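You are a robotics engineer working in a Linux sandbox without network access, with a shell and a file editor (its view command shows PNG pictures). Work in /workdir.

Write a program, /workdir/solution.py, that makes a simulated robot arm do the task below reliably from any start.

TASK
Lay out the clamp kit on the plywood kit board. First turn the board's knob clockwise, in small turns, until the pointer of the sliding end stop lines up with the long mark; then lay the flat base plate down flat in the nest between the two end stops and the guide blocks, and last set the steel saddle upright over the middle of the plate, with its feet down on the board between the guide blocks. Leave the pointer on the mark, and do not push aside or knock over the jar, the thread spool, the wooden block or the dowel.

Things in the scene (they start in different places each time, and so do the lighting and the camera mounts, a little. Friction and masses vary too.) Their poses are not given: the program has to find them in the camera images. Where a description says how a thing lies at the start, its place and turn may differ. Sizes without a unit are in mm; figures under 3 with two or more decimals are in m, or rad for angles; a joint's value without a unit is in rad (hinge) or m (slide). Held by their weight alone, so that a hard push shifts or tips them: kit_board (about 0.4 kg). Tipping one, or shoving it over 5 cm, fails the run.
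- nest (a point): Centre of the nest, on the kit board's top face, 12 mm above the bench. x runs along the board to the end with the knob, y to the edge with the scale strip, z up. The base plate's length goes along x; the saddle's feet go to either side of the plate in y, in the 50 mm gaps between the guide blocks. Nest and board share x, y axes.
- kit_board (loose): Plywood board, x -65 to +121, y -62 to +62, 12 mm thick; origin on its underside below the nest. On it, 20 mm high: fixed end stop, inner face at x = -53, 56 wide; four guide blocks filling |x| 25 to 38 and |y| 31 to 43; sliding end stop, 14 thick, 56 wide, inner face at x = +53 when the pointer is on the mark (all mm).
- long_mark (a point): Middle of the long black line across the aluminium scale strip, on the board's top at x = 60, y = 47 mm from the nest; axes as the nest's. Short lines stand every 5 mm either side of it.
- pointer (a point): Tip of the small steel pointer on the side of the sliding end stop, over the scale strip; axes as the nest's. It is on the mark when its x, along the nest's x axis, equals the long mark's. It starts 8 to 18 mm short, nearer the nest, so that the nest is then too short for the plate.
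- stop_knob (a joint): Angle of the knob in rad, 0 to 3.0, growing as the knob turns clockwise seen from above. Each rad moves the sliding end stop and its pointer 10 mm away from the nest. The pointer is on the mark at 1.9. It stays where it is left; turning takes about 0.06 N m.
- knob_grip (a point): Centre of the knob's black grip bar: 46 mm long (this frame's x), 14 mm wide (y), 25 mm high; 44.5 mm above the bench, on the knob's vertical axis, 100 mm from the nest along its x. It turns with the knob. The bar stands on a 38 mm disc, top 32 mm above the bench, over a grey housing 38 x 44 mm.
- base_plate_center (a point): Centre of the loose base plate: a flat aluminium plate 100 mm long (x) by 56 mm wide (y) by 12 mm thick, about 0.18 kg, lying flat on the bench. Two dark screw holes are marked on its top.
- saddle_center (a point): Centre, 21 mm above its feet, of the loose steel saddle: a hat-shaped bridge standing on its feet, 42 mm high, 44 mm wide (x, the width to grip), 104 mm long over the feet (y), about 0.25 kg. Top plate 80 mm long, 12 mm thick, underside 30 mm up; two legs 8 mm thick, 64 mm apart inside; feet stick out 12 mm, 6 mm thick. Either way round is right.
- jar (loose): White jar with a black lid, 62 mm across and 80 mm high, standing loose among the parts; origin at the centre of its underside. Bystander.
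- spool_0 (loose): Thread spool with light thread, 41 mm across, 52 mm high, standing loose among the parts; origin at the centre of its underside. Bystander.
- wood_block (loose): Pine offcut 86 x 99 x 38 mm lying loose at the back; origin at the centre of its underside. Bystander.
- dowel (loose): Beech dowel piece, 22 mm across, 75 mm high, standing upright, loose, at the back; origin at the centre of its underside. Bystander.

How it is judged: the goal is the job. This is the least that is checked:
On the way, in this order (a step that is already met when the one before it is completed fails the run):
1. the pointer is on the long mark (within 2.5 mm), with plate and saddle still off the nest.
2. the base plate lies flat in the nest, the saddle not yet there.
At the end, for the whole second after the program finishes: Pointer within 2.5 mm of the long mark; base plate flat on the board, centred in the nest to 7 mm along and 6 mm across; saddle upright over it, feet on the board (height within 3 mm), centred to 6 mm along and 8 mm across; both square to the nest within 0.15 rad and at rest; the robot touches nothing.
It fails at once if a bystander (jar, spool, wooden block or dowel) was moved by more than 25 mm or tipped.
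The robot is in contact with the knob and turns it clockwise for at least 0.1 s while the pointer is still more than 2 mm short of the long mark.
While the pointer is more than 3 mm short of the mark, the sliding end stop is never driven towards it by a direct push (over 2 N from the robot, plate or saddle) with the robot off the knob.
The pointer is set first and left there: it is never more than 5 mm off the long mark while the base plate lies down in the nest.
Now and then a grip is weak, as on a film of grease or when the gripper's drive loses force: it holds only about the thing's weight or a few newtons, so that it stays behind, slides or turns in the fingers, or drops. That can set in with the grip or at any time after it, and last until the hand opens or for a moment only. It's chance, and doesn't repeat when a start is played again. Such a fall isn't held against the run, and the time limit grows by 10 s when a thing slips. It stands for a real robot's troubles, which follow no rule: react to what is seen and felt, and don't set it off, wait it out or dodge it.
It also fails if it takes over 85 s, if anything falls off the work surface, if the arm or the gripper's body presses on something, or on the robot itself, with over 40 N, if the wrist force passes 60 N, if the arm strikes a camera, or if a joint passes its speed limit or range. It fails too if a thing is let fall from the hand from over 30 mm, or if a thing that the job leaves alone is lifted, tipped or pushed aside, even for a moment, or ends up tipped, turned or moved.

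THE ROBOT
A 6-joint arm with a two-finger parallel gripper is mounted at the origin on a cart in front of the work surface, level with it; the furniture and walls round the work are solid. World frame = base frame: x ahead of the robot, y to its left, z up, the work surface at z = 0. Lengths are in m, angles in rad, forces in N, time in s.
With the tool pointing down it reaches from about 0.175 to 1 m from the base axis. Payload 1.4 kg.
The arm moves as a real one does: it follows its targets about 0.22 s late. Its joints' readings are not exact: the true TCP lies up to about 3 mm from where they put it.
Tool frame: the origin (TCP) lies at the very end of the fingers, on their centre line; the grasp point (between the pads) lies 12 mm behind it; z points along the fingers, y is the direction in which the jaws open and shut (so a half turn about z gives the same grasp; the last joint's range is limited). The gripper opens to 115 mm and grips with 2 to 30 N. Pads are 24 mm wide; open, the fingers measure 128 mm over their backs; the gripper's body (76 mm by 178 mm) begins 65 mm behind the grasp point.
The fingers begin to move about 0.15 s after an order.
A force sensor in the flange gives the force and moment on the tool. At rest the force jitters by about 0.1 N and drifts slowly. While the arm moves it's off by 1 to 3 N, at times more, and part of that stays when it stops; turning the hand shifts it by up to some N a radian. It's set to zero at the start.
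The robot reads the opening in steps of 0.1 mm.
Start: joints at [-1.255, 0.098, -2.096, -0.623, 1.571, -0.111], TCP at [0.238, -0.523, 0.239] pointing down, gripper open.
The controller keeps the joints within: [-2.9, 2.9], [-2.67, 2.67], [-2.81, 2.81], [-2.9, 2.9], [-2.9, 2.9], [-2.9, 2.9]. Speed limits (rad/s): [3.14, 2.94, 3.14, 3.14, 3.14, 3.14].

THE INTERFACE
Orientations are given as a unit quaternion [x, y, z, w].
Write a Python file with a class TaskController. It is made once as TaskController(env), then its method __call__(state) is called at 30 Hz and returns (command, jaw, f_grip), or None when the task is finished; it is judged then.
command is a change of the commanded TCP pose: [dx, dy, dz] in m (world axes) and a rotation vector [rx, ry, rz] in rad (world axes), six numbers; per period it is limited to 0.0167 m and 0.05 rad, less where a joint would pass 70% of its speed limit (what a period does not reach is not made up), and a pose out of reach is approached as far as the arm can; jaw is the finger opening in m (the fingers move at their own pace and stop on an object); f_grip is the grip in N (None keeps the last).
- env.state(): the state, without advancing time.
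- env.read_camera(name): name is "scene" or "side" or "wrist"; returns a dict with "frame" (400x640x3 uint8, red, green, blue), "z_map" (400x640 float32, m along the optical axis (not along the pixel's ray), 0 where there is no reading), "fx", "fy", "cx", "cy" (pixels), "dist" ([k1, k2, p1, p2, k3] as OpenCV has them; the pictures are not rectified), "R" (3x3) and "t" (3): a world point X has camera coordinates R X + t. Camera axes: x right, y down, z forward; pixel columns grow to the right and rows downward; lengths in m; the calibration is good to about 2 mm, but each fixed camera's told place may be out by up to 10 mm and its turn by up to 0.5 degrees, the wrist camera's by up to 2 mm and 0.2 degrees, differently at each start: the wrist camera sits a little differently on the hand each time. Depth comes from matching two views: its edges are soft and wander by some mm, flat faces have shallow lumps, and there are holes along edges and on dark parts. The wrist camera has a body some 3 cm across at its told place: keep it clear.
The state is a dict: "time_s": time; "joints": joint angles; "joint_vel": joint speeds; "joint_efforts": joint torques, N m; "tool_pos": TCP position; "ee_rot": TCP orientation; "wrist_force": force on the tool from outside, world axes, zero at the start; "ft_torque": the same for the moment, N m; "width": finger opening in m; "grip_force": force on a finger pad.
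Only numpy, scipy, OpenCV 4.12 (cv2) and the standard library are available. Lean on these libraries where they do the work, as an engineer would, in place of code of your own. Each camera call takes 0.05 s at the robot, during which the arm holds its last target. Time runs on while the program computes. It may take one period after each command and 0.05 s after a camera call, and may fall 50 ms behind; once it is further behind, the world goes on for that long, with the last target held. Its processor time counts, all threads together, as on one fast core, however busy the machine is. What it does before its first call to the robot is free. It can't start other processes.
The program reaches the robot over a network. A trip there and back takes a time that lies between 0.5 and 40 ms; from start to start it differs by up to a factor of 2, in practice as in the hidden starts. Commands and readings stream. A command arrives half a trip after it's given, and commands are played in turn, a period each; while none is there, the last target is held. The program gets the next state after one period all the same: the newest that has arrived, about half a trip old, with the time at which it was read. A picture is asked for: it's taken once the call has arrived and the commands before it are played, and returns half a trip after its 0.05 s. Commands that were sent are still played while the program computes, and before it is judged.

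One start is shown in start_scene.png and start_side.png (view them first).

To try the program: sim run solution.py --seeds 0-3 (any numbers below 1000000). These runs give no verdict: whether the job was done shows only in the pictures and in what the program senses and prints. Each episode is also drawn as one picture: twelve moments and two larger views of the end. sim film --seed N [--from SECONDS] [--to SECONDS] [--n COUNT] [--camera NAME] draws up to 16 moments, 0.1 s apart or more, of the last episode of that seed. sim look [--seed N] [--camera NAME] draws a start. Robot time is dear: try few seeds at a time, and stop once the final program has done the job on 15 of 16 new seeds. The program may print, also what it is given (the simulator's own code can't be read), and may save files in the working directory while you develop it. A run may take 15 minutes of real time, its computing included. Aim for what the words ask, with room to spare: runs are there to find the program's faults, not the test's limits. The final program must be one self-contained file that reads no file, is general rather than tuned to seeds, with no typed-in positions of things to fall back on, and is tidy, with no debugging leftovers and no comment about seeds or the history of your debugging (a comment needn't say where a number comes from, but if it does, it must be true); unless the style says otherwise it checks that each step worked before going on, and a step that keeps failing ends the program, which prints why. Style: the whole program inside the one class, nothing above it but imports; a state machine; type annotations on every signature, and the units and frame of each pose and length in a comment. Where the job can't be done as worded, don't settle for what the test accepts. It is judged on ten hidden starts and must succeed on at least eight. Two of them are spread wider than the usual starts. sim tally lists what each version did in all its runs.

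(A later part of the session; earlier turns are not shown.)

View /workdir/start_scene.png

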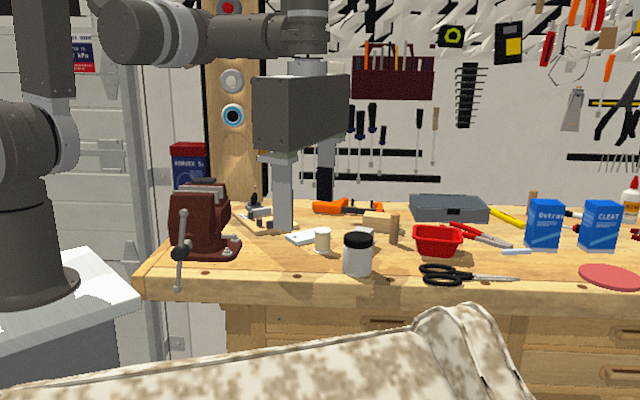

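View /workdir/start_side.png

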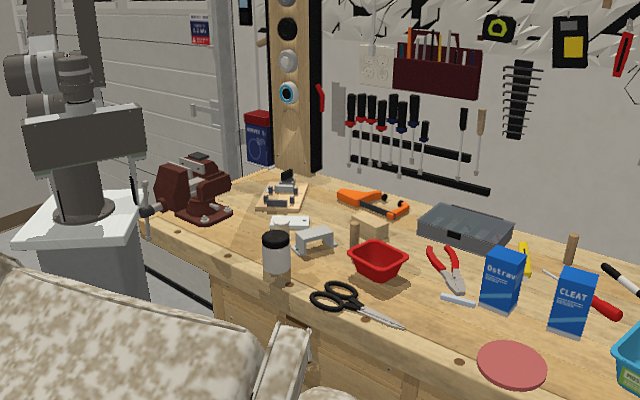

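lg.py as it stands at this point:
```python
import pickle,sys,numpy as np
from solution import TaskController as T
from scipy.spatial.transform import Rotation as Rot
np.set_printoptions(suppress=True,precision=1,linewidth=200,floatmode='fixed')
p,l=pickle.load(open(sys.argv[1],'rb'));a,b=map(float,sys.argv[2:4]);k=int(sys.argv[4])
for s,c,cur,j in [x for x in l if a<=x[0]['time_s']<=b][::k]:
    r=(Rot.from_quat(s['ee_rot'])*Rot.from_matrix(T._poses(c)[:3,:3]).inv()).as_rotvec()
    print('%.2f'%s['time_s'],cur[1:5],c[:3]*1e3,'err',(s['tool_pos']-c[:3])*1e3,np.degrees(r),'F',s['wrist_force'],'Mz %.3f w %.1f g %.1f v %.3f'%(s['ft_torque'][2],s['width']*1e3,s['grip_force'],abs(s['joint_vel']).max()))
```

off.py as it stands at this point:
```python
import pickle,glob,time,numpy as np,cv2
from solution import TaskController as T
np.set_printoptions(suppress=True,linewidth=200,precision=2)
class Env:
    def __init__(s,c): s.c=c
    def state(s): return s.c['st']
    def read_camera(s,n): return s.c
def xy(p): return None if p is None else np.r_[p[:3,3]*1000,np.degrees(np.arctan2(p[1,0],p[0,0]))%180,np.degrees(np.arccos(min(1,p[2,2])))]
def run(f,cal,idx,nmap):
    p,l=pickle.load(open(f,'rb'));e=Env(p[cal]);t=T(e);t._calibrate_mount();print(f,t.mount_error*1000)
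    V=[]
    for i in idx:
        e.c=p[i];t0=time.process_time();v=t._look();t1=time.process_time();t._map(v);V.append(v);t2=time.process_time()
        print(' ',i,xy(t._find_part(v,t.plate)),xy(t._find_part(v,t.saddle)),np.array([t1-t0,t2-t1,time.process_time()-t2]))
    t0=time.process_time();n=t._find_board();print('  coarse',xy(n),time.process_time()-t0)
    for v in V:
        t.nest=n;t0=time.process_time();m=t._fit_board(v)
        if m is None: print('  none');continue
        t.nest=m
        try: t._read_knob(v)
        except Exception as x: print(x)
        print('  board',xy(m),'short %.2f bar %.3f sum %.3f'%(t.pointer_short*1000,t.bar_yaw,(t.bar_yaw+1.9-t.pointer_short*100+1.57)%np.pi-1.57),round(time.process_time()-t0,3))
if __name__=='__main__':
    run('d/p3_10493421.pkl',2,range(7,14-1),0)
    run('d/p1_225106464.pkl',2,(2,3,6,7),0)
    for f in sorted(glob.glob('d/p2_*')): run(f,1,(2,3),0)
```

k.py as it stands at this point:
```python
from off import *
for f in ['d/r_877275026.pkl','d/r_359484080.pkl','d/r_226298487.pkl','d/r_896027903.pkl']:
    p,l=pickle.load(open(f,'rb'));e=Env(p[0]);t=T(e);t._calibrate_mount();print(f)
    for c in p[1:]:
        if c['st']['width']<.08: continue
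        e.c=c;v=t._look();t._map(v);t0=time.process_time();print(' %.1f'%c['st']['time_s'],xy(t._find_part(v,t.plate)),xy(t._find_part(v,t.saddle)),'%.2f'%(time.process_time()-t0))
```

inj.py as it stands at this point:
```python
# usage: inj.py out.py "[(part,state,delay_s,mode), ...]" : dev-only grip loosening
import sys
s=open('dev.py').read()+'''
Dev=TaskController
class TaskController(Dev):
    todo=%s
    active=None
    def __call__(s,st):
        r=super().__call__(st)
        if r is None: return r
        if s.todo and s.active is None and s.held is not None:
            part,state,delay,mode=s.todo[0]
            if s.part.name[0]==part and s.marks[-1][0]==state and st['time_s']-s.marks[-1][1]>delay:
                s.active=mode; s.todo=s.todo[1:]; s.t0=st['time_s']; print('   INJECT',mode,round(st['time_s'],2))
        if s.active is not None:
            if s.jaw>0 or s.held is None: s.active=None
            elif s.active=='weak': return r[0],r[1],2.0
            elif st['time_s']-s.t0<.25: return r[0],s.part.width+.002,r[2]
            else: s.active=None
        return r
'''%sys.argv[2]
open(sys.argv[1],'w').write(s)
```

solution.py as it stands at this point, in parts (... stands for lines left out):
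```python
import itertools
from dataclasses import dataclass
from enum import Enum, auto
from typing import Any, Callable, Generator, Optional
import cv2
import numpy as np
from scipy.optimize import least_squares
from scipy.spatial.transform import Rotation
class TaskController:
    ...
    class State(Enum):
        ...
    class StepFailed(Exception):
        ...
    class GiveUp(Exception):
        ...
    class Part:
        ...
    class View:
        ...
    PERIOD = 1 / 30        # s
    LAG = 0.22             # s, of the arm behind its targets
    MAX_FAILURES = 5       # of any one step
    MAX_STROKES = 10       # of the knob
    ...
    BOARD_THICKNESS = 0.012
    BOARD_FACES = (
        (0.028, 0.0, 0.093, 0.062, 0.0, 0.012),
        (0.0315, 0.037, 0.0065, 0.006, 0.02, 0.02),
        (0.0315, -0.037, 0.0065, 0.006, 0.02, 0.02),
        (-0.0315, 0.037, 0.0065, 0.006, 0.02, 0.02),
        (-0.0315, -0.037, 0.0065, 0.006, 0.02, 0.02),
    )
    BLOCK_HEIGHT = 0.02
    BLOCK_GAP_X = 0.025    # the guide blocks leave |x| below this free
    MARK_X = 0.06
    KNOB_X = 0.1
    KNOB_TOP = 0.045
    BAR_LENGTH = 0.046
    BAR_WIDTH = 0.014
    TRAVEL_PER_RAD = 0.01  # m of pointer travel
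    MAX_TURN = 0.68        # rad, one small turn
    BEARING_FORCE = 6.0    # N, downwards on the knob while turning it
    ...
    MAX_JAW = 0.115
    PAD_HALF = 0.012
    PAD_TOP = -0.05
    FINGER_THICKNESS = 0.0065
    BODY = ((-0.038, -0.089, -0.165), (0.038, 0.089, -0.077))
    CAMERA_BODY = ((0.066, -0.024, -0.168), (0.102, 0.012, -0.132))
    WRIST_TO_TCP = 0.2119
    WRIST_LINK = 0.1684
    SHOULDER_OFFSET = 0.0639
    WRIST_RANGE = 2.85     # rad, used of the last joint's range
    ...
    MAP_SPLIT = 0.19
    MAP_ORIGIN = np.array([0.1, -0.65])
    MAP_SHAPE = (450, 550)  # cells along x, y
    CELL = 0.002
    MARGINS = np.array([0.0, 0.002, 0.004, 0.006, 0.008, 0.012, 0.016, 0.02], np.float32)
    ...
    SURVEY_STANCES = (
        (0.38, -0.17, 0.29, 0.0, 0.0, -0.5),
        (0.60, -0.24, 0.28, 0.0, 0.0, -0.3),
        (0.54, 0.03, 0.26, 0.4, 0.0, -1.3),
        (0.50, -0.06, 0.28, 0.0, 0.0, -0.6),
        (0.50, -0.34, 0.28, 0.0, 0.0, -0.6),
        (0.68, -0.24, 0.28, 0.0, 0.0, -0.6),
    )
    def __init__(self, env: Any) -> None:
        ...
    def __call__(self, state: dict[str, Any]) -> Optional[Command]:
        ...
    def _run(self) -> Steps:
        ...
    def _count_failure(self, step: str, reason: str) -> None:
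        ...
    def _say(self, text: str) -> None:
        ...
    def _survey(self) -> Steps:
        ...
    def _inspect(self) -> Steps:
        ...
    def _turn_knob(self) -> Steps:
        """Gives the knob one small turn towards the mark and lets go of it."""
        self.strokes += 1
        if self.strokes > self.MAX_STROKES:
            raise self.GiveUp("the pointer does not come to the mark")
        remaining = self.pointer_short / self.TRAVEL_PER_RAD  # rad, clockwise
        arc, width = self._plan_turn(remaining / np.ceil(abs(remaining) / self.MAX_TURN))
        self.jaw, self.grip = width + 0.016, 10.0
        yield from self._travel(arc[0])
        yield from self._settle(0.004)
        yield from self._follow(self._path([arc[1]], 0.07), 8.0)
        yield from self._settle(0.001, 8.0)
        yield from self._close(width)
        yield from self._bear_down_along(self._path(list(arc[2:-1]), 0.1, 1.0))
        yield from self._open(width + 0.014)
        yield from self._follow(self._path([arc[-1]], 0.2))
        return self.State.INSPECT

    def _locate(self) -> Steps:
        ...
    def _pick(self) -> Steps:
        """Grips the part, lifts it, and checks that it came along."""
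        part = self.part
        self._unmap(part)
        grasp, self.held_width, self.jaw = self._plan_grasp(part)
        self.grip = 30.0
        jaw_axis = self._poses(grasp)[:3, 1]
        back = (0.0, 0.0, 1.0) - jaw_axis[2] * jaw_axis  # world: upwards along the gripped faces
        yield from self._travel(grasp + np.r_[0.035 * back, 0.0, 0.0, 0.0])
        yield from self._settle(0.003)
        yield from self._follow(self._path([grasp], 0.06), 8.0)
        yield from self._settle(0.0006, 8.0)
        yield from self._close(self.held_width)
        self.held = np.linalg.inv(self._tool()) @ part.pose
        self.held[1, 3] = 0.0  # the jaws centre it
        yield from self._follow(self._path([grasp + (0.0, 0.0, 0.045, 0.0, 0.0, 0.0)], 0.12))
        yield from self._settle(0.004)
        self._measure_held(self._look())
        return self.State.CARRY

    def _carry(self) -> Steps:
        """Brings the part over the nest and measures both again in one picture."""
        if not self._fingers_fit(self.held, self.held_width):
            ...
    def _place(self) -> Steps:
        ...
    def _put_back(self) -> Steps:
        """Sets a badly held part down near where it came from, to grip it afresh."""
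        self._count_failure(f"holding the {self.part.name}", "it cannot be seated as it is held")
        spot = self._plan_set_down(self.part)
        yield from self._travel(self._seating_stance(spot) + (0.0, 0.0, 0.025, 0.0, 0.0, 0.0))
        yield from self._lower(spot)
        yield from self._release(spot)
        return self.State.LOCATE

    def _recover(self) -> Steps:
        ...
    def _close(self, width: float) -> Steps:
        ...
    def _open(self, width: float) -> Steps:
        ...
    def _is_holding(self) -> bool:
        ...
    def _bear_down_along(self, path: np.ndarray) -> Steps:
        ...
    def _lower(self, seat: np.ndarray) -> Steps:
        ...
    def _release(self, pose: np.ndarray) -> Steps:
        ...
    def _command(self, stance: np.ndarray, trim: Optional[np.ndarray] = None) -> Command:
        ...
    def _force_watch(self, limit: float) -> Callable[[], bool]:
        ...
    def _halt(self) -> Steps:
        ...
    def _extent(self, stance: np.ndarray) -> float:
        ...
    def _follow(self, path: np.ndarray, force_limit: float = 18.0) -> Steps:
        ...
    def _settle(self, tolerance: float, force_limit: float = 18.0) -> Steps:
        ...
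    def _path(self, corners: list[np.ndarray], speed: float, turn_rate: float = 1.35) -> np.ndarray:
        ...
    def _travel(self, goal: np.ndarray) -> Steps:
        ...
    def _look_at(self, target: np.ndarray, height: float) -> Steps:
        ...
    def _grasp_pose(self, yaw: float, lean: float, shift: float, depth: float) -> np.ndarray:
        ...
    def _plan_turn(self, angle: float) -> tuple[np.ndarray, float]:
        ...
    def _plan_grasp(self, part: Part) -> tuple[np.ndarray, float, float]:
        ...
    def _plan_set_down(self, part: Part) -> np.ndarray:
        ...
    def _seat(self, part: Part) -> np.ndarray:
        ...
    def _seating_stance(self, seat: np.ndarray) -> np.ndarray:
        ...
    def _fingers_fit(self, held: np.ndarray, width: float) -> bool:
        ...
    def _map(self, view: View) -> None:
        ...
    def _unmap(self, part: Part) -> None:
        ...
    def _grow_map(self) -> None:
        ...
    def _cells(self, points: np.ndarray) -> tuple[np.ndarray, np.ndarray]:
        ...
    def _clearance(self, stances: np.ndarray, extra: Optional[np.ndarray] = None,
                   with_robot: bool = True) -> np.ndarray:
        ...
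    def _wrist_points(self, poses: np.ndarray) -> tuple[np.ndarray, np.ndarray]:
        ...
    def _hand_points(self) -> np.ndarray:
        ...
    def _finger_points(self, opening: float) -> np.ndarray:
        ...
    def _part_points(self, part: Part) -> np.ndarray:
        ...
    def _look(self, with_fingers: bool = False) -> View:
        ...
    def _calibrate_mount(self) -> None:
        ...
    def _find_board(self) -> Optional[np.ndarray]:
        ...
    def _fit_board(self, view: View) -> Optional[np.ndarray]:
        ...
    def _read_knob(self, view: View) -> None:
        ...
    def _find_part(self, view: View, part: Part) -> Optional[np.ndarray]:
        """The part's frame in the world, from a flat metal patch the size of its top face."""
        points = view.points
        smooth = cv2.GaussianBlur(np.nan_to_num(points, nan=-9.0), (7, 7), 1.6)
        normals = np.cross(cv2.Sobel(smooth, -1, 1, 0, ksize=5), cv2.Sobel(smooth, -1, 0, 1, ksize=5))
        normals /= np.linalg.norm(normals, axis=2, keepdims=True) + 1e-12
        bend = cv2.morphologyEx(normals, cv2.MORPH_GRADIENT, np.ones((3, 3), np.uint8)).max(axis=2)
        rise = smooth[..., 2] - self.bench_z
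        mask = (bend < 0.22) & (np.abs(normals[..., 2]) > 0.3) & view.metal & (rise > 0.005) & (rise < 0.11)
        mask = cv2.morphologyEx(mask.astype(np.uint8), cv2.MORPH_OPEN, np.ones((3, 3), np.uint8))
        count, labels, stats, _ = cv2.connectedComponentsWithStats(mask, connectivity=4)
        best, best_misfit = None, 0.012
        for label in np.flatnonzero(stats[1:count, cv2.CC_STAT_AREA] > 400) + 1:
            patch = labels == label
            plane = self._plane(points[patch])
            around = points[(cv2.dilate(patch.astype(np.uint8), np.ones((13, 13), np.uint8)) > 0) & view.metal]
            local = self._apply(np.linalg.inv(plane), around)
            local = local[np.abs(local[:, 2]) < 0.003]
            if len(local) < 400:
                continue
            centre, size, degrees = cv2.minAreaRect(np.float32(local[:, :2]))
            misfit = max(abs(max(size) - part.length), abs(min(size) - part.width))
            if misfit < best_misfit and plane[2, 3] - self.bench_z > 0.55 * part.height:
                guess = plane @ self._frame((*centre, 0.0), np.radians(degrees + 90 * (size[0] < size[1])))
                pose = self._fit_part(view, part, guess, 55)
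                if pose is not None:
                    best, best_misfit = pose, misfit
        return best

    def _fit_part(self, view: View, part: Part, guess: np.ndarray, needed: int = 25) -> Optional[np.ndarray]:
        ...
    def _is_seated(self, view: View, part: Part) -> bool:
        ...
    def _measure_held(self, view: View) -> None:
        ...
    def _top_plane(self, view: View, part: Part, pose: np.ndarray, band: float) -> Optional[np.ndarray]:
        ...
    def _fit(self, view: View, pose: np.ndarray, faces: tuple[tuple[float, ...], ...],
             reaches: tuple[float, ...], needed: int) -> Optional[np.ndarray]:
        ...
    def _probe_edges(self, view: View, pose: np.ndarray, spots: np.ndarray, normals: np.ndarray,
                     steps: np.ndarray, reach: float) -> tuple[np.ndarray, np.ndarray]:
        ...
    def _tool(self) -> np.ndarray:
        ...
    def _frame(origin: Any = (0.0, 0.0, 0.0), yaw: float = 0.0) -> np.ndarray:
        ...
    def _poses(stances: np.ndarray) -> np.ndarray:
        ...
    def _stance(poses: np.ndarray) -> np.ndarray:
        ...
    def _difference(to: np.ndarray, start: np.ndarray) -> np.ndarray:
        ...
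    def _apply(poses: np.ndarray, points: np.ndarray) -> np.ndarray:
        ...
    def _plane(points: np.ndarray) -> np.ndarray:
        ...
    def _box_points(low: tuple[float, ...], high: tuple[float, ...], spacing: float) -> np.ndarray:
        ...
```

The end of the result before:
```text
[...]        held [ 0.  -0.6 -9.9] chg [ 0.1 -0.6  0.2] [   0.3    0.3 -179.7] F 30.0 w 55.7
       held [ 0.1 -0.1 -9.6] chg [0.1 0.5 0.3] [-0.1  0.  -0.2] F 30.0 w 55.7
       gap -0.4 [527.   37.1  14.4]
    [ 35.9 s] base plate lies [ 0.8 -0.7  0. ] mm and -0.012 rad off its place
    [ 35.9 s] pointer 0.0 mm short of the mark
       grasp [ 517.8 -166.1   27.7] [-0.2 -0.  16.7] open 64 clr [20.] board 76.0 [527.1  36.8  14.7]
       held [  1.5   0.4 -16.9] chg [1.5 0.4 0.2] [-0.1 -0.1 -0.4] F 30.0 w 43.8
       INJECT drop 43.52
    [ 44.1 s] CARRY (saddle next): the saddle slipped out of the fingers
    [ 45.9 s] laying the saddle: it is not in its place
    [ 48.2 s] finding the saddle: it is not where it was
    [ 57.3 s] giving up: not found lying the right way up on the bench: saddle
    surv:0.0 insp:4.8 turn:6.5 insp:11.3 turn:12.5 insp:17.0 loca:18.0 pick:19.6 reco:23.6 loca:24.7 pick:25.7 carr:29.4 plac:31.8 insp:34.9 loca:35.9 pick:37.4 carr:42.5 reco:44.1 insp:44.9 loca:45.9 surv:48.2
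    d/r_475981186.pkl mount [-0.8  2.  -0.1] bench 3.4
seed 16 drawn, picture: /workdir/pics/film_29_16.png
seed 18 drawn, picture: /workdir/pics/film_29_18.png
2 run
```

```bash
cd /workdir; python3 lg.py d/r_475981186.pkl 22.2 24 2 | cut -c1-170; cat > k2.py <<'E'
from off import *
import solution
rows=[]
for f,t0 in [('d/r_877275026.pkl',38),('d/r_359484080.pkl',39.5),('d/r_538425798.pkl',38),('d/r_475981186.pkl',45)]:
    p,l=pickle.load(open(f,'rb'));e=Env(p[0]);t=T(e);t._calibrate_mount();print(f)
    o=t._probe_edges
    def pe(*a):
        m,r=o(*a);print('     edges',[int(np.isfinite(m[(a[3]==n).all(1)]).sum()) for n in [(1,0,0),(-1,0,0),(0,1,0),(0,-1,0)]],'agree',(abs(m)<.0015).sum(),xy(a[1]));return m,r
    t._probe_edges=pe
    mr=cv2.minAreaRect
    def m2(x): r=mr(x);print('    rect',np.array(r[1])*1e3) if max(r[1])>.06 else 0;return r
    cv2.minAreaRect=m2
    ims=[]
    for c in [c for c in p if c['st']['time_s']>t0][:3]:
        e.c=c;v=t._look();t._map(v);print(' %.1f'%c['st']['time_s'],xy(t._find_part(v,t.saddle)));ims.append(c['frame'][...,::-1])
    cv2.minAreaRect=mr;rows.append(np.hstack(ims))
cv2.imwrite('m.png',np.vstack(rows[2:]))
E
OPENBLAS_NUM_THREADS=1 python3 k2.py
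```

View /workdir/m.png

```text
22.23 pick [ 593.9 -237.0    4.9] err [ 0.0 -0.5  1.0] [-0.0  0.1  0.0] F [2.4 0.6 0.7] Mz 0.044 w 76.0 g 0.0 v 0.007
22.29 pick [ 593.9 -237.0    4.9] err [ 0.1 -0.6  1.1] [-0.1  0.1  0.0] F [2.2 0.8 0.2] Mz 0.032 w 76.0 g 0.0 v 0.004
22.36 pick [ 593.9 -237.0    4.9] err [ 0.1 -0.6  1.0] [-0.1  0.1  0.0] F [2.2 0.9 0.1] Mz 0.024 w 76.0 g 0.0 v 0.004
22.43 pick [ 593.9 -237.0    4.9] err [ 0.1 -0.6  0.9] [-0.1  0.1  0.0] F [2.1 0.8 0.4] Mz 0.037 w 76.0 g 0.0 v 0.006
22.49 pick [ 593.9 -237.0    4.9] err [ 0.1 -0.5  0.6] [-0.1  0.1  0.0] F [2.1 0.7 0.1] Mz 0.040 w 76.0 g 0.0 v 0.008
22.56 pick [ 593.9 -237.0    4.9] err [ 0.1 -0.5  0.4] [-0.1  0.1  0.0] F [ 2.2  1.1 -0.2] Mz 0.041 w 76.0 g 0.0 v 0.008
22.62 pick [ 593.9 -237.0    4.9] err [ 0.1 -0.5  0.2] [-0.0  0.1  0.0] F [ 2.1  1.0 -0.3] Mz 0.040 w 76.0 g 0.0 v 0.007
22.69 pick [ 593.9 -237.0    4.9] err [ 0.1 -0.4  0.1] [-0.0  0.1  0.0] F [ 2.2  0.7 -0.3] Mz 0.020 w 76.0 g 0.0 v 0.008
22.76 pick [ 593.9 -237.0    4.9] err [ 0.2 -0.4 -0.0] [-0.0  0.0  0.0] F [ 2.2  1.2 -0.2] Mz 0.033 w 76.0 g 0.0 v 0.004
22.82 pick [ 593.9 -237.0    4.9] err [ 0.2 -0.3 -0.0] [-0.0  0.0  0.0] F [ 2.3  0.8 -0.1] Mz 0.020 w 74.9 g 0.0 v 0.002
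22.89 pick [ 593.9 -237.0    4.9] err [ 0.2 -0.3 -0.1] [-0.0  0.0 -0.0] F [ 2.3  1.0 -0.1] Mz 0.044 w 67.3 g 0.0 v 0.003
22.96 pick [ 593.9 -237.0    4.9] err [ 0.1 -0.2 -0.2] [ 0.0  0.0 -0.0] F [-0.0  1.0  1.9] Mz 0.047 w 57.4 g 1.6 v 0.068
23.02 pick [ 593.9 -237.0    4.9] err [ 0.0 -0.1 -0.2] [ 0.0  0.0 -0.0] F [2.4 1.0 0.8] Mz 0.024 w 55.7 g 30.0 v 0.005
23.09 pick [ 593.9 -237.0    5.0] err [ 0.0 -0.1 -0.3] [ 0.0  0.0 -0.0] F [2.5 0.8 0.1] Mz 0.040 w 55.7 g 30.0 v 0.001
23.16 pick [ 593.9 -237.0    6.2] err [ 0.0 -0.1 -1.5] [ 0.0  0.0 -0.0] F [2.4 0.4 0.4] Mz 0.030 w 55.7 g 30.0 v 0.001
23.23 pick [ 593.9 -237.0   10.2] err [ 0.0 -0.1 -5.5] [ 0.0  0.0 -0.0] F [2.4 0.6 0.5] Mz 0.046 w 55.8 g 10.5 v 0.002
23.29 pick [ 593.9 -237.0   17.0] err [ -0.0  -0.1 -12.3] [ 0.0  0.0 -0.0] F [2.7 0.2 0.8] Mz 0.044 w 55.8 g 9.8 v 0.001
23.36 pick [ 593.9 -237.0   24.9] err [ -0.3   0.0 -20.2] [ 0.0  0.1 -0.0] F [ 2.1  1.0 -1.6] Mz 0.036 w 55.8 g 9.8 v 0.064
23.43 pick [ 593.9 -237.0   32.9] err [ -1.3   0.5 -27.2] [ 0.1  0.3 -0.0] F [ 1.7  0.2 -1.5] Mz 0.031 w 55.8 g 9.8 v 0.119
23.49 pick [ 593.9 -237.0   40.6] err [ -1.7   0.7 -30.9] [ 0.2  0.3 -0.0] F [ 1.6  1.1 -0.9] Mz 0.050 w 55.7 g 9.8 v 0.184
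23.56 reco [ 593.9 -237.0   43.8] err [ -1.2   0.5 -27.4] [ 0.1  0.2 -0.0] F [ 2.8  0.5 -0.0] Mz 0.046 w 41.8 g 0.0 v 0.246
23.62 reco [ 593.9 -237.0   43.8] err [ -0.4   0.1 -19.0] [ 0.1  0.1 -0.0] F [1.3 0.5 0.4] Mz 0.037 w 20.5 g 0.0 v 0.270
23.69 reco [ 593.9 -237.0   43.8] err [  0.4  -0.3 -10.5] [-0.0 -0.1 -0.0] F [2.2 0.6 1.2] Mz 0.035 w 5.3 g 0.0 v 0.240
23.76 reco [ 593.9 -237.0   43.8] err [ 1.1 -0.7 -3.9] [-0.1 -0.2 -0.0] F [2.6 0.3 0.7] Mz 0.041 w 3.3 g 0.0 v 0.152
23.82 reco [ 593.9 -237.0   43.8] err [ 1.3 -0.7 -0.6] [-0.1 -0.3 -0.0] F [2.5 0.5 0.7] Mz 0.031 w 10.9 g 0.0 v 0.070
23.89 reco [ 593.9 -237.0   43.8] err [ 0.8 -0.5 -0.1] [-0.1 -0.2 -0.0] F [ 2.5  1.1 -0.1] Mz 0.043 w 20.8 g 0.0 v 0.044
23.96 reco [ 593.9 -237.0   43.8] err [ 0.1 -0.1 -0.7] [-0.0 -0.0 -0.0] F [ 2.6  0.8 -0.8] Mz 0.029 w 31.1 g 0.0 v 0.023
d/r_877275026.pkl
    rect [51.76 82.49]
     edges [18, 16, 19, 33] agree 18 [ 529.64 -115.43   53.79  176.2    54.74]
     edges [18, 18, 19, 26] agree 78 [ 531.13 -117.56   56.33  176.4    54.74]
     edges [18, 18, 24, 26] agree 83 [ 531.23 -117.67   56.46  176.51   54.74]
    rect [36.09 80.75]
 38.5 [ 531.23 -117.65   56.35  176.54   54.74]
    rect [60.22 84.1 ]
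    rect [17.32 80.25]
 39.5 None
    rect [62.07 82.78]
 40.8 None
d/r_359484080.pkl
    rect [50.29 83.53]
     edges [18, 18, 14, 26] agree 13 [531.68  57.24  53.59 166.95  56.63]
     edges [18, 18, 15, 25] agree 73 [533.12  54.81  56.59 167.68  56.63]
     edges [18, 18, 16, 25] agree 73 [533.29  54.83  56.46 167.73  56.63]
 40.0 [533.31  54.83  56.44 167.85  56.63]
    rect [58.8  82.74]
    rect [20.92 79.77]
 41.0 None
    rect [60.79 83.  ]
 42.3 None
d/r_538425798.pkl
    rect [52.59 81.91]
     edges [17, 18, 23, 33] agree 18 [ 529.97 -114.89   53.53  176.57   53.84]
     edges [17, 18, 21, 27] agree 81 [ 531.36 -117.4    56.41  176.37   53.84]
     edges [17, 18, 26, 26] agree 86 [ 531.28 -117.44   56.48  176.67   53.84]
 38.6 [ 531.34 -117.42   56.43  176.77   53.84]
    rect [59.62 83.66]
    rect [17.   69.74]
 39.6 None
    rect [65.76 80.5 ]
 40.9 None
d/r_475981186.pkl
    rect [50.71 82.01]
     edges [18, 18, 12, 26] agree 16 [531.99  57.11  53.7  165.95  56.21]
     edges [17, 18, 15, 26] agree 68 [533.11  54.71  56.77 166.45  56.21]
     edges [17, 18, 17, 25] agree 72 [533.16  54.75  56.66 166.15  56.21]
    rect [17.73 79.08]
 45.9 [533.2   54.81  56.56 166.47  56.21]
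    rect [17.01 79.65]
    rect [61.36 82.97]
 46.9 None
    rect [58.37 80.21]
 48.2 None
```

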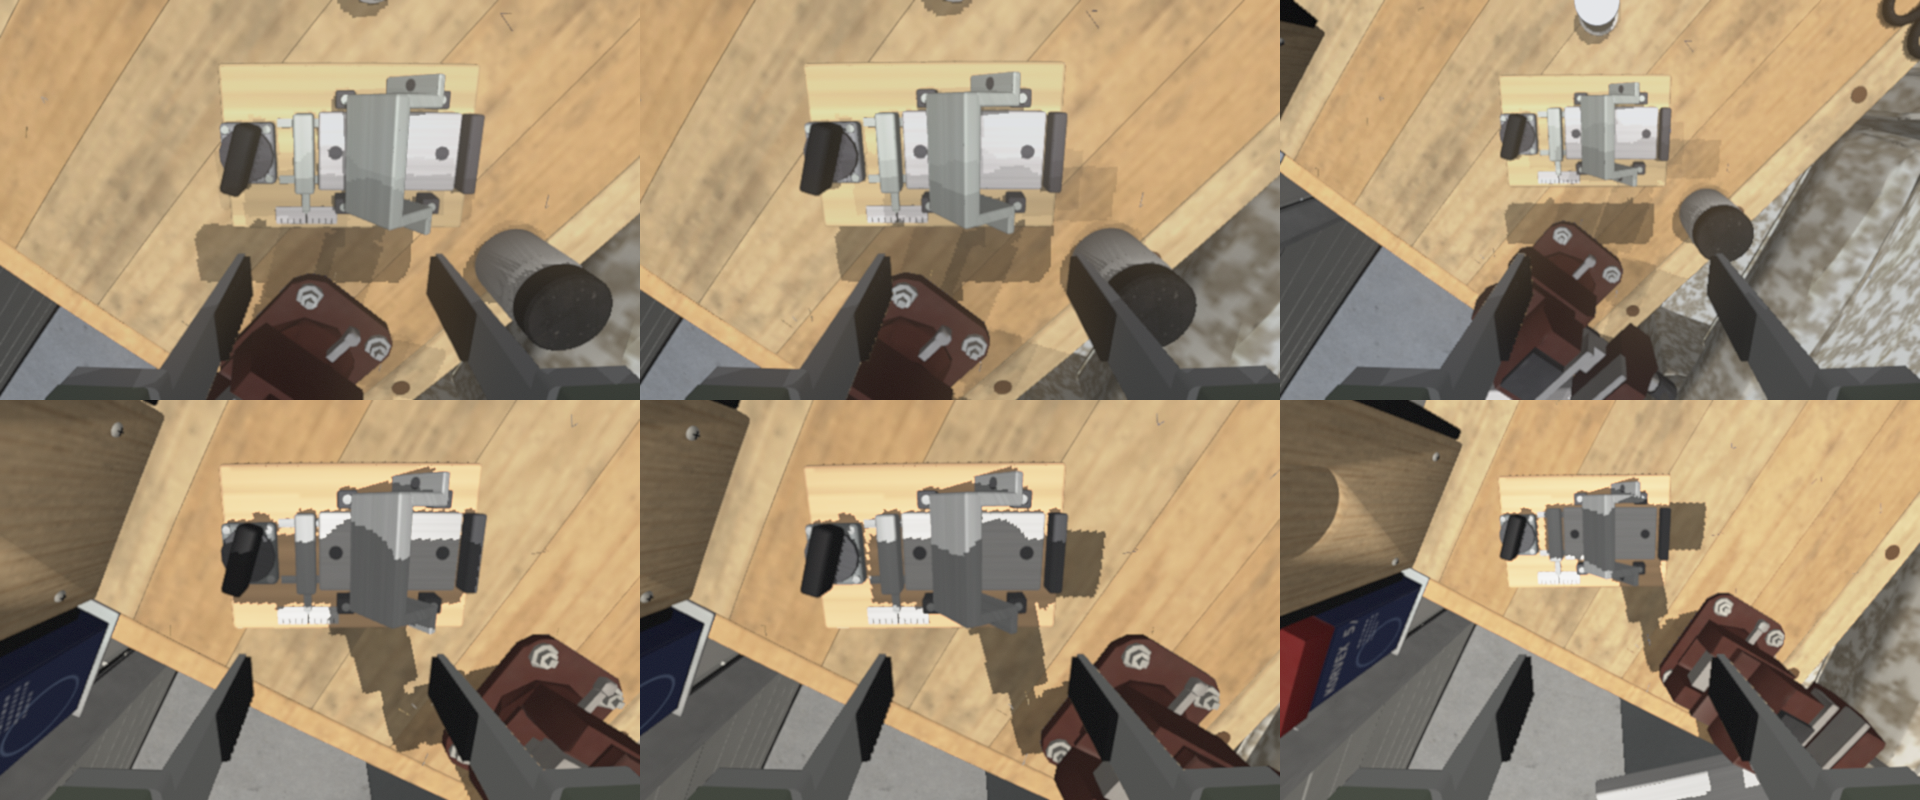

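```bash
cd /workdir; python3 - <<'E'
s=open('solution.py').read()
def rep(a,b,n=1):
    global s
    assert s.count(a)==n,(a,s.count(a)); s=s.replace(a,b)
def between(a,b,new):
    global s
    i=s.index(a);j=s.index(b,i);s=s[:i]+new+s[j:]
between("            around = points[(cv2.dilate","            misfit = max(",'''            local = self._apply(np.linalg.inv(plane), points[patch])
            centre, size, degrees = cv2.minAreaRect(np.float32(local[:, :2]))
            size = np.array(size) + 7 * view.depth[patch].mean() / self.lens[0][0, 0]  # the mask's lost rim
''')
rep("best, best_misfit = None, 0.012","best, best_misfit = None, 0.014")
rep("mask = (bend < 0.22) & (np.abs(normals[..., 2]) > 0.3) & view.metal & (rise > 0.005) & (rise < 0.11)","mask = (bend < 0.22) & (np.abs(normals[..., 2]) > 0.3) & view.metal & (rise > 0.005) & (rise < 0.11)")
rep('''        yield from self._settle(0.004)
        self._measure_held(self._look())
        return self.State.CARRY
''','''        yield from self._settle(0.004)
        gripped = self.held
        self._measure_held(self._look())
        slid = self.held[2, 3] - gripped[2, 3]  # m, tool z
        if slid > 0.003 or self.sensed["grip_force"] < 0.5 * self.grip:
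            return self.State.PUT_BACK
        return self.State.CARRY
''')
rep('"it cannot be seated as it is held"','"it is held loosely or awkwardly"')
open('solution.py','w').write(s)
E
OPENBLAS_NUM_THREADS=1 python3 k2.py | grep -v edges; OPENBLAS_NUM_THREADS=1 python3 k.py | grep -v "None None"; python3 mk.py
python3 inj.py i2.py "[('s','carr',1.0,'drop')]"; sim run i2.py --seeds 16,18 | cut -c1-260
```

```text
d/r_877275026.pkl
    rect [43.46 72.4 ]
    rect [24.02 75.2 ]
 38.5 [ 531.23 -117.61   56.31  176.62   54.74]
    rect [53.21 73.07]
    rect [ 8.13 71.68]
 39.5 [ 530.32 -118.63   54.45  176.53   55.73]
    rect [51.01 67.02]
 40.8 [ 530.45 -118.62   54.41  177.     56.54]
d/r_359484080.pkl
    rect [41.57 73.8 ]
 40.0 [533.3   54.79  56.42 167.79  56.63]
    rect [51.53 72.5 ]
    rect [14.26 71.21]
 41.0 [533.04  55.02  55.29 167.17  57.44]
    rect [49.79 67.33]
 42.3 [532.53  54.29  55.12 166.81  58.76]
d/r_538425798.pkl
    rect [42.95 72.93]
 38.6 [ 531.33 -117.42   56.46  176.76   53.84]
    rect [53.67 73.34]
    rect [ 7.22 61.25]
 39.6 [ 531.35 -116.97   56.01  176.68   54.69]
    rect [52.22 67.17]
 40.9 None
d/r_475981186.pkl
    rect [42.91 72.78]
    rect [ 7.65 70.08]
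 45.9 [533.21  54.91  56.32 166.24  56.21]
    rect [ 7.99 71.97]
    rect [51.86 72.7 ]
 46.9 [532.95  55.02  55.49 166.31  57.08]
    rect [49.73 66.52]
 48.2 [532.66  54.15  55.31 166.17  58.66]
d/r_877275026.pkl
 3.1 [ 673.26 -231.74   13.11   93.27    0.27] [ 561.52 -307.17   43.74  168.74    0.33] 0.10
 18.1 [ 674.21 -232.09   13.83   93.22    0.06] None 0.11
 19.5 [ 673.56 -232.6    14.33   93.75    0.12] None 0.11
 29.1 [ 529.8  -137.6    26.     86.62    0.1 ] None 0.11
 30.4 [ 528.66 -134.75   25.94   86.44    0.21] [ 560.18 -307.91   44.21  169.73    0.06] 0.11
 38.5 None [ 531.23 -117.61   56.31  176.62   54.74] 0.12
 39.5 None [ 530.32 -118.63   54.45  176.53   55.73] 0.12
 40.8 None [ 530.45 -118.62   54.41  177.     56.54] 0.10
 46.8 None [ 530.47 -118.64   55.15  177.52   55.54] 0.10
d/r_359484080.pkl
 1.7 None [ 516.74 -165.34   44.62   17.18    0.38] 0.09
 3.1 [ 594.47 -236.22   14.71   47.94    0.09] [ 518.45 -165.97   44.46   16.9     0.7 ] 0.11
 19.7 [ 593.98 -236.98   14.98   47.81    0.18] [ 518.07 -166.83   44.61   16.8     0.07] 0.11
 30.1 [528.3   37.51  26.76  76.27   0.13] None 0.10
 31.5 [527.84  39.17  26.31  76.62   0.15] [ 517.73 -166.03   44.71   16.61    0.19] 0.11
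 40.0 None [533.3   54.79  56.42 167.79  56.63] 0.12
 41.0 None [533.04  55.02  55.29 167.17  57.44] 0.12
 42.3 None [532.53  54.29  55.12 166.81  58.76] 0.10
d/r_226298487.pkl
 1.8 [ 575.39 -198.95   14.32   25.29    0.43] None 0.09
 3.2 [ 576.22 -199.83   14.66   25.57    0.11] [ 529.09 -316.5    44.63  177.85    0.74] 0.10
 27.9 [ 575.36 -201.08   14.85   25.41    0.29] None 0.09
 38.0 [593.37  14.86  26.84  79.2    0.17] None 0.09
 39.7 None [ 527.09 -317.27   44.82  176.99    0.27] 0.10
 51.3 None [594.1   15.94  56.43 168.32   0.17] 0.11
d/r_896027903.pkl
 1.8 [ 483.62 -228.9    13.46   27.59    0.51] None 0.10
 3.3 [ 484.35 -230.34   13.62   27.31    0.15] [ 634.76 -327.04   44.65   30.69    0.35] 0.10
 26.2 [ 484.12 -229.12   14.26   27.44    0.15] [ 633.93 -326.15   43.74   31.55    0.2 ] 0.11
 36.6 [531.85 -22.37  26.3   75.48   0.13] None 0.10
 38.3 None [ 634.28 -327.33   44.61   31.3     0.2 ] 0.10
 50.5 None [533.22 -22.37  56.29 165.1    0.27] 0.11
seed 16: ran (56.9 s, 1.32 s of it while the program computed)
  peaks (forces smoothed over 0.04 s; joint_speed as a share of its limit): {'wrist_N': 13.87, 'joint_speed': 0.49}
  printed:
    [  6.4 s] pointer 11.3 mm short of the mark
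       turn 0.56 w46 [533.  -36.4  41.8] [ -0.    0.  -43.9] ->-76 clr 20 board 88.2 [ 529.9 -136.4   13.8]
    [ 12.7 s] pointer 6.3 mm short of the mark
       turn 0.63 w46 [533.5 -37.1  41.9] [ -0.    0.  -74.8] ->-111 clr 16 board 87.6 [ 529.3 -137.    13.9]
    [ 18.1 s] pointer 0.2 mm short of the mark
       grasp [ 673.5 -232.6    4.3] [ -0.1   0.  -86.3] open 76 clr [20.] board 86.9 [ 528.7 -137.3   13.9]
       held [ -0.   -0.3 -10.5] chg [ 0.1 -0.3 -0.4] [ -0.1  -0.  179.8] F 30.0 w 55.7
       held [  0.2  -0.4 -10.5] chg [ 0.2 -0.1  0. ] [ 0.  -0.   0.2] F 30.0 w 55.7
       gap -0.0 [ 528.6 -137.3   14. ]
    [ 29.1 s] base plate lies [0.5 0.2 0.1] mm and 0.000 rad off its place
    [ 29.1 s] pointer -0.2 mm short of the mark
       grasp [ 560.3 -307.9   27.2] [  0.    0.  -10.7] open 64 clr [20.] board 86.8 [ 529.  -137.6   13.9]
    [ 34.6 s] PICK (saddle next): the saddle slipped out of the fingers
       grasp [ 561.2 -306.3   26.9] [ -0.2   0.  -10.5] open 64 clr [20.] board 86.8 [ 529.  -137.6   13.9]
       held [  0.9   0.2 -17.7] chg [ 0.8  0.2 -0.6] [ -0.2  -0.2 179.8] F 30.0 w 43.8
       INJECT drop 41.11
    [ 41.6 s] CARRY (saddle next): the saddle is not seen in the fingers
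    [ 41.7 s] RECOVER (saddle next): the saddle slipped out of the fingers
    [ 43.5 s] laying the saddle: it is not in its place
       grasp [ 528.6 -128.8   47.6] [-25.6   1.4  86.6] open 100 clr [16.] board 86.7 [ 529.7 -135.8   13.7]
       held [  7.6  -0.8 -13.7] chg [ 2.1 -0.8 -4. ] [ 0.1  1.2 -0.3] F 30.0 w 79.8
       held [  8.    0.  -13.4] chg [0.4 0.8 0.3] [ 0.1 -0.1 -0.1] F 30.0 w 79.8
       gap 0.3 [ 528.7 -135.8   14. ]
    [ 55.5 s] saddle lies [-0.8  0.   0.2] mm and -0.005 rad off its place
    [ 55.5 s] pointer 0.2 mm short of the mark
    [ 55.5 s] base plate lies [-0.6  0.5  0.1] mm and -0.005 rad off its place
    [ 55.5 s] done: pointer on the mark, plate and saddle in the nest
    surv:0.0 insp:4.9 turn:6.4 insp:11.8 turn:12.7 insp:17.2 loca:18.1 pick:19.5 carr:23.4 plac:25.0 insp:28.0 loca:29.1 pick:30.5 reco:34.6 loca:35.5 pick:36.5 carr:40.1 reco:41.6 reco:41.7 insp:42.6 loca:43.5 pick:44.5 carr:49.3 plac:50.9 insp:54.2
    d/r_853975293.pkl mount [-1.3  1.4  0.7] bench 1.9
seed 18: ran (65.82 s, 1.38 s of it while the program computed)
  peaks (forces smoothed over 0.04 s; joint_speed as a share of its limit): {'wrist_N': 12.61, 'joint_speed': 0.49}
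  printed:
    [  6.4 s] pointer 8.2 mm short of the mark
       turn 0.41 w46 [546.7 134.4  47.2] [ 21.3   6.7 -72.6] ->-96 clr 16 board 78.9 [527.5  36.2  14.7]
    [ 12.6 s] pointer 4.7 mm short of the mark
       turn 0.47 w46 [548.2 134.5  44.3] [  7.4  -0.8 -96.3] ->-123 clr 20 board 77.8 [527.1  36.8  14.7]
    [ 18.2 s] pointer 0.2 mm short of the mark
       grasp [ 593.6 -237.3    5. ] [  -0.2    0.  -132.3] open 76 clr [20.] board 76.5 [526.7  36.8  14.7]
       held [ 0.  -0.3 -9.5] chg [ 0.3 -0.3  0.3] [ -0.3  -0.1 179.4] F 30.0 w 55.7
       held [ 0.2 -0.2 -9.3] chg [0.2 0.1 0.3] [-0.1  0.   0.4] F 30.0 w 55.7
       gap -0.4 [526.7  36.9  14.4]
    [ 29.9 s] base plate lies [ 0.6 -0.8  0.1] mm and -0.015 rad off its place
    [ 29.9 s] pointer 0.2 mm short of the mark
       grasp [ 517.9 -166.    27.7] [-0.1  0.  16.8] open 64 clr [20.] board 76.4 [526.9  36.6  14.7]
       held [  1.6  -0.2 -16.7] chg [ 1.6 -0.2  0.2] [-0.  -0.  -0.5] F 30.0 w 43.8
       INJECT drop 37.51
    [ 38.0 s] CARRY (saddle next): the saddle slipped out of the fingers
    [ 39.9 s] laying the saddle: it is not in its place
       grasp [528.9  45.7  48.7] [ -26.2    6.2 -103.6] open 100 clr [16.] board 76.2 [527.5  38.5  14.6]
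       held [ -5.7  -1.1 -11.4] chg [-0.1 -1.1 -1.8] [ 88.    0.2 156.8] F 30.0 w 79.8
    [ 47.2 s] CARRY (saddle next): the saddle is not seen in the fingers
    [ 47.7 s] holding the saddle: it is held loosely or awkwardly
       gap -1.1 [527.5  38.5  14.6]
       grasp [ 516.5 -165.6   27.6] [ -0.4   0.1 -12.1] open 64 clr [20.] board 76.2 [527.5  38.5  14.6]
       held [  1.4  -0.2 -16.9] chg [ 1.4 -0.2  0.1] [  -0.1    0.6 -179.1] F 30.0 w 43.8
       held [  1.   -0.1 -16.6] chg [-0.4  0.1  0.2] [ 0.  -0.1 -0.4] F 30.0 w 43.8
       gap -0.1 [527.3  38.1  14.3]
    [ 64.3 s] saddle lies [-0.9 -0.1  0. ] mm and -0.004 rad off its place
    [ 64.3 s] pointer -0.1 mm short of the mark
    [ 64.3 s] base plate lies [ 0.6 -0.6  0.1] mm and -0.012 rad off its place
    [ 64.3 s] done: pointer on the mark, plate and saddle in the nest
    surv:0.0 insp:4.8 turn:6.4 insp:11.4 turn:12.6 insp:17.2 loca:18.2 pick:19.8 carr:23.5 plac:25.7 insp:28.9 loca:29.9 pick:31.4 carr:36.5 reco:38.0 insp:38.9 loca:39.9 pick:40.9 carr:45.6 reco:47.2 put_:47.7 loca:52.3 pick:53.6 carr:58.3 plac:60.0 insp:63.3
    d/r_229112797.pkl mount [-0.8  2.  -0.1] bench 2.7
seed 16 drawn, picture: /workdir/pics/film_31_16.png
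seed 18 drawn, picture: /workdir/pics/film_31_18.png
2 run
```

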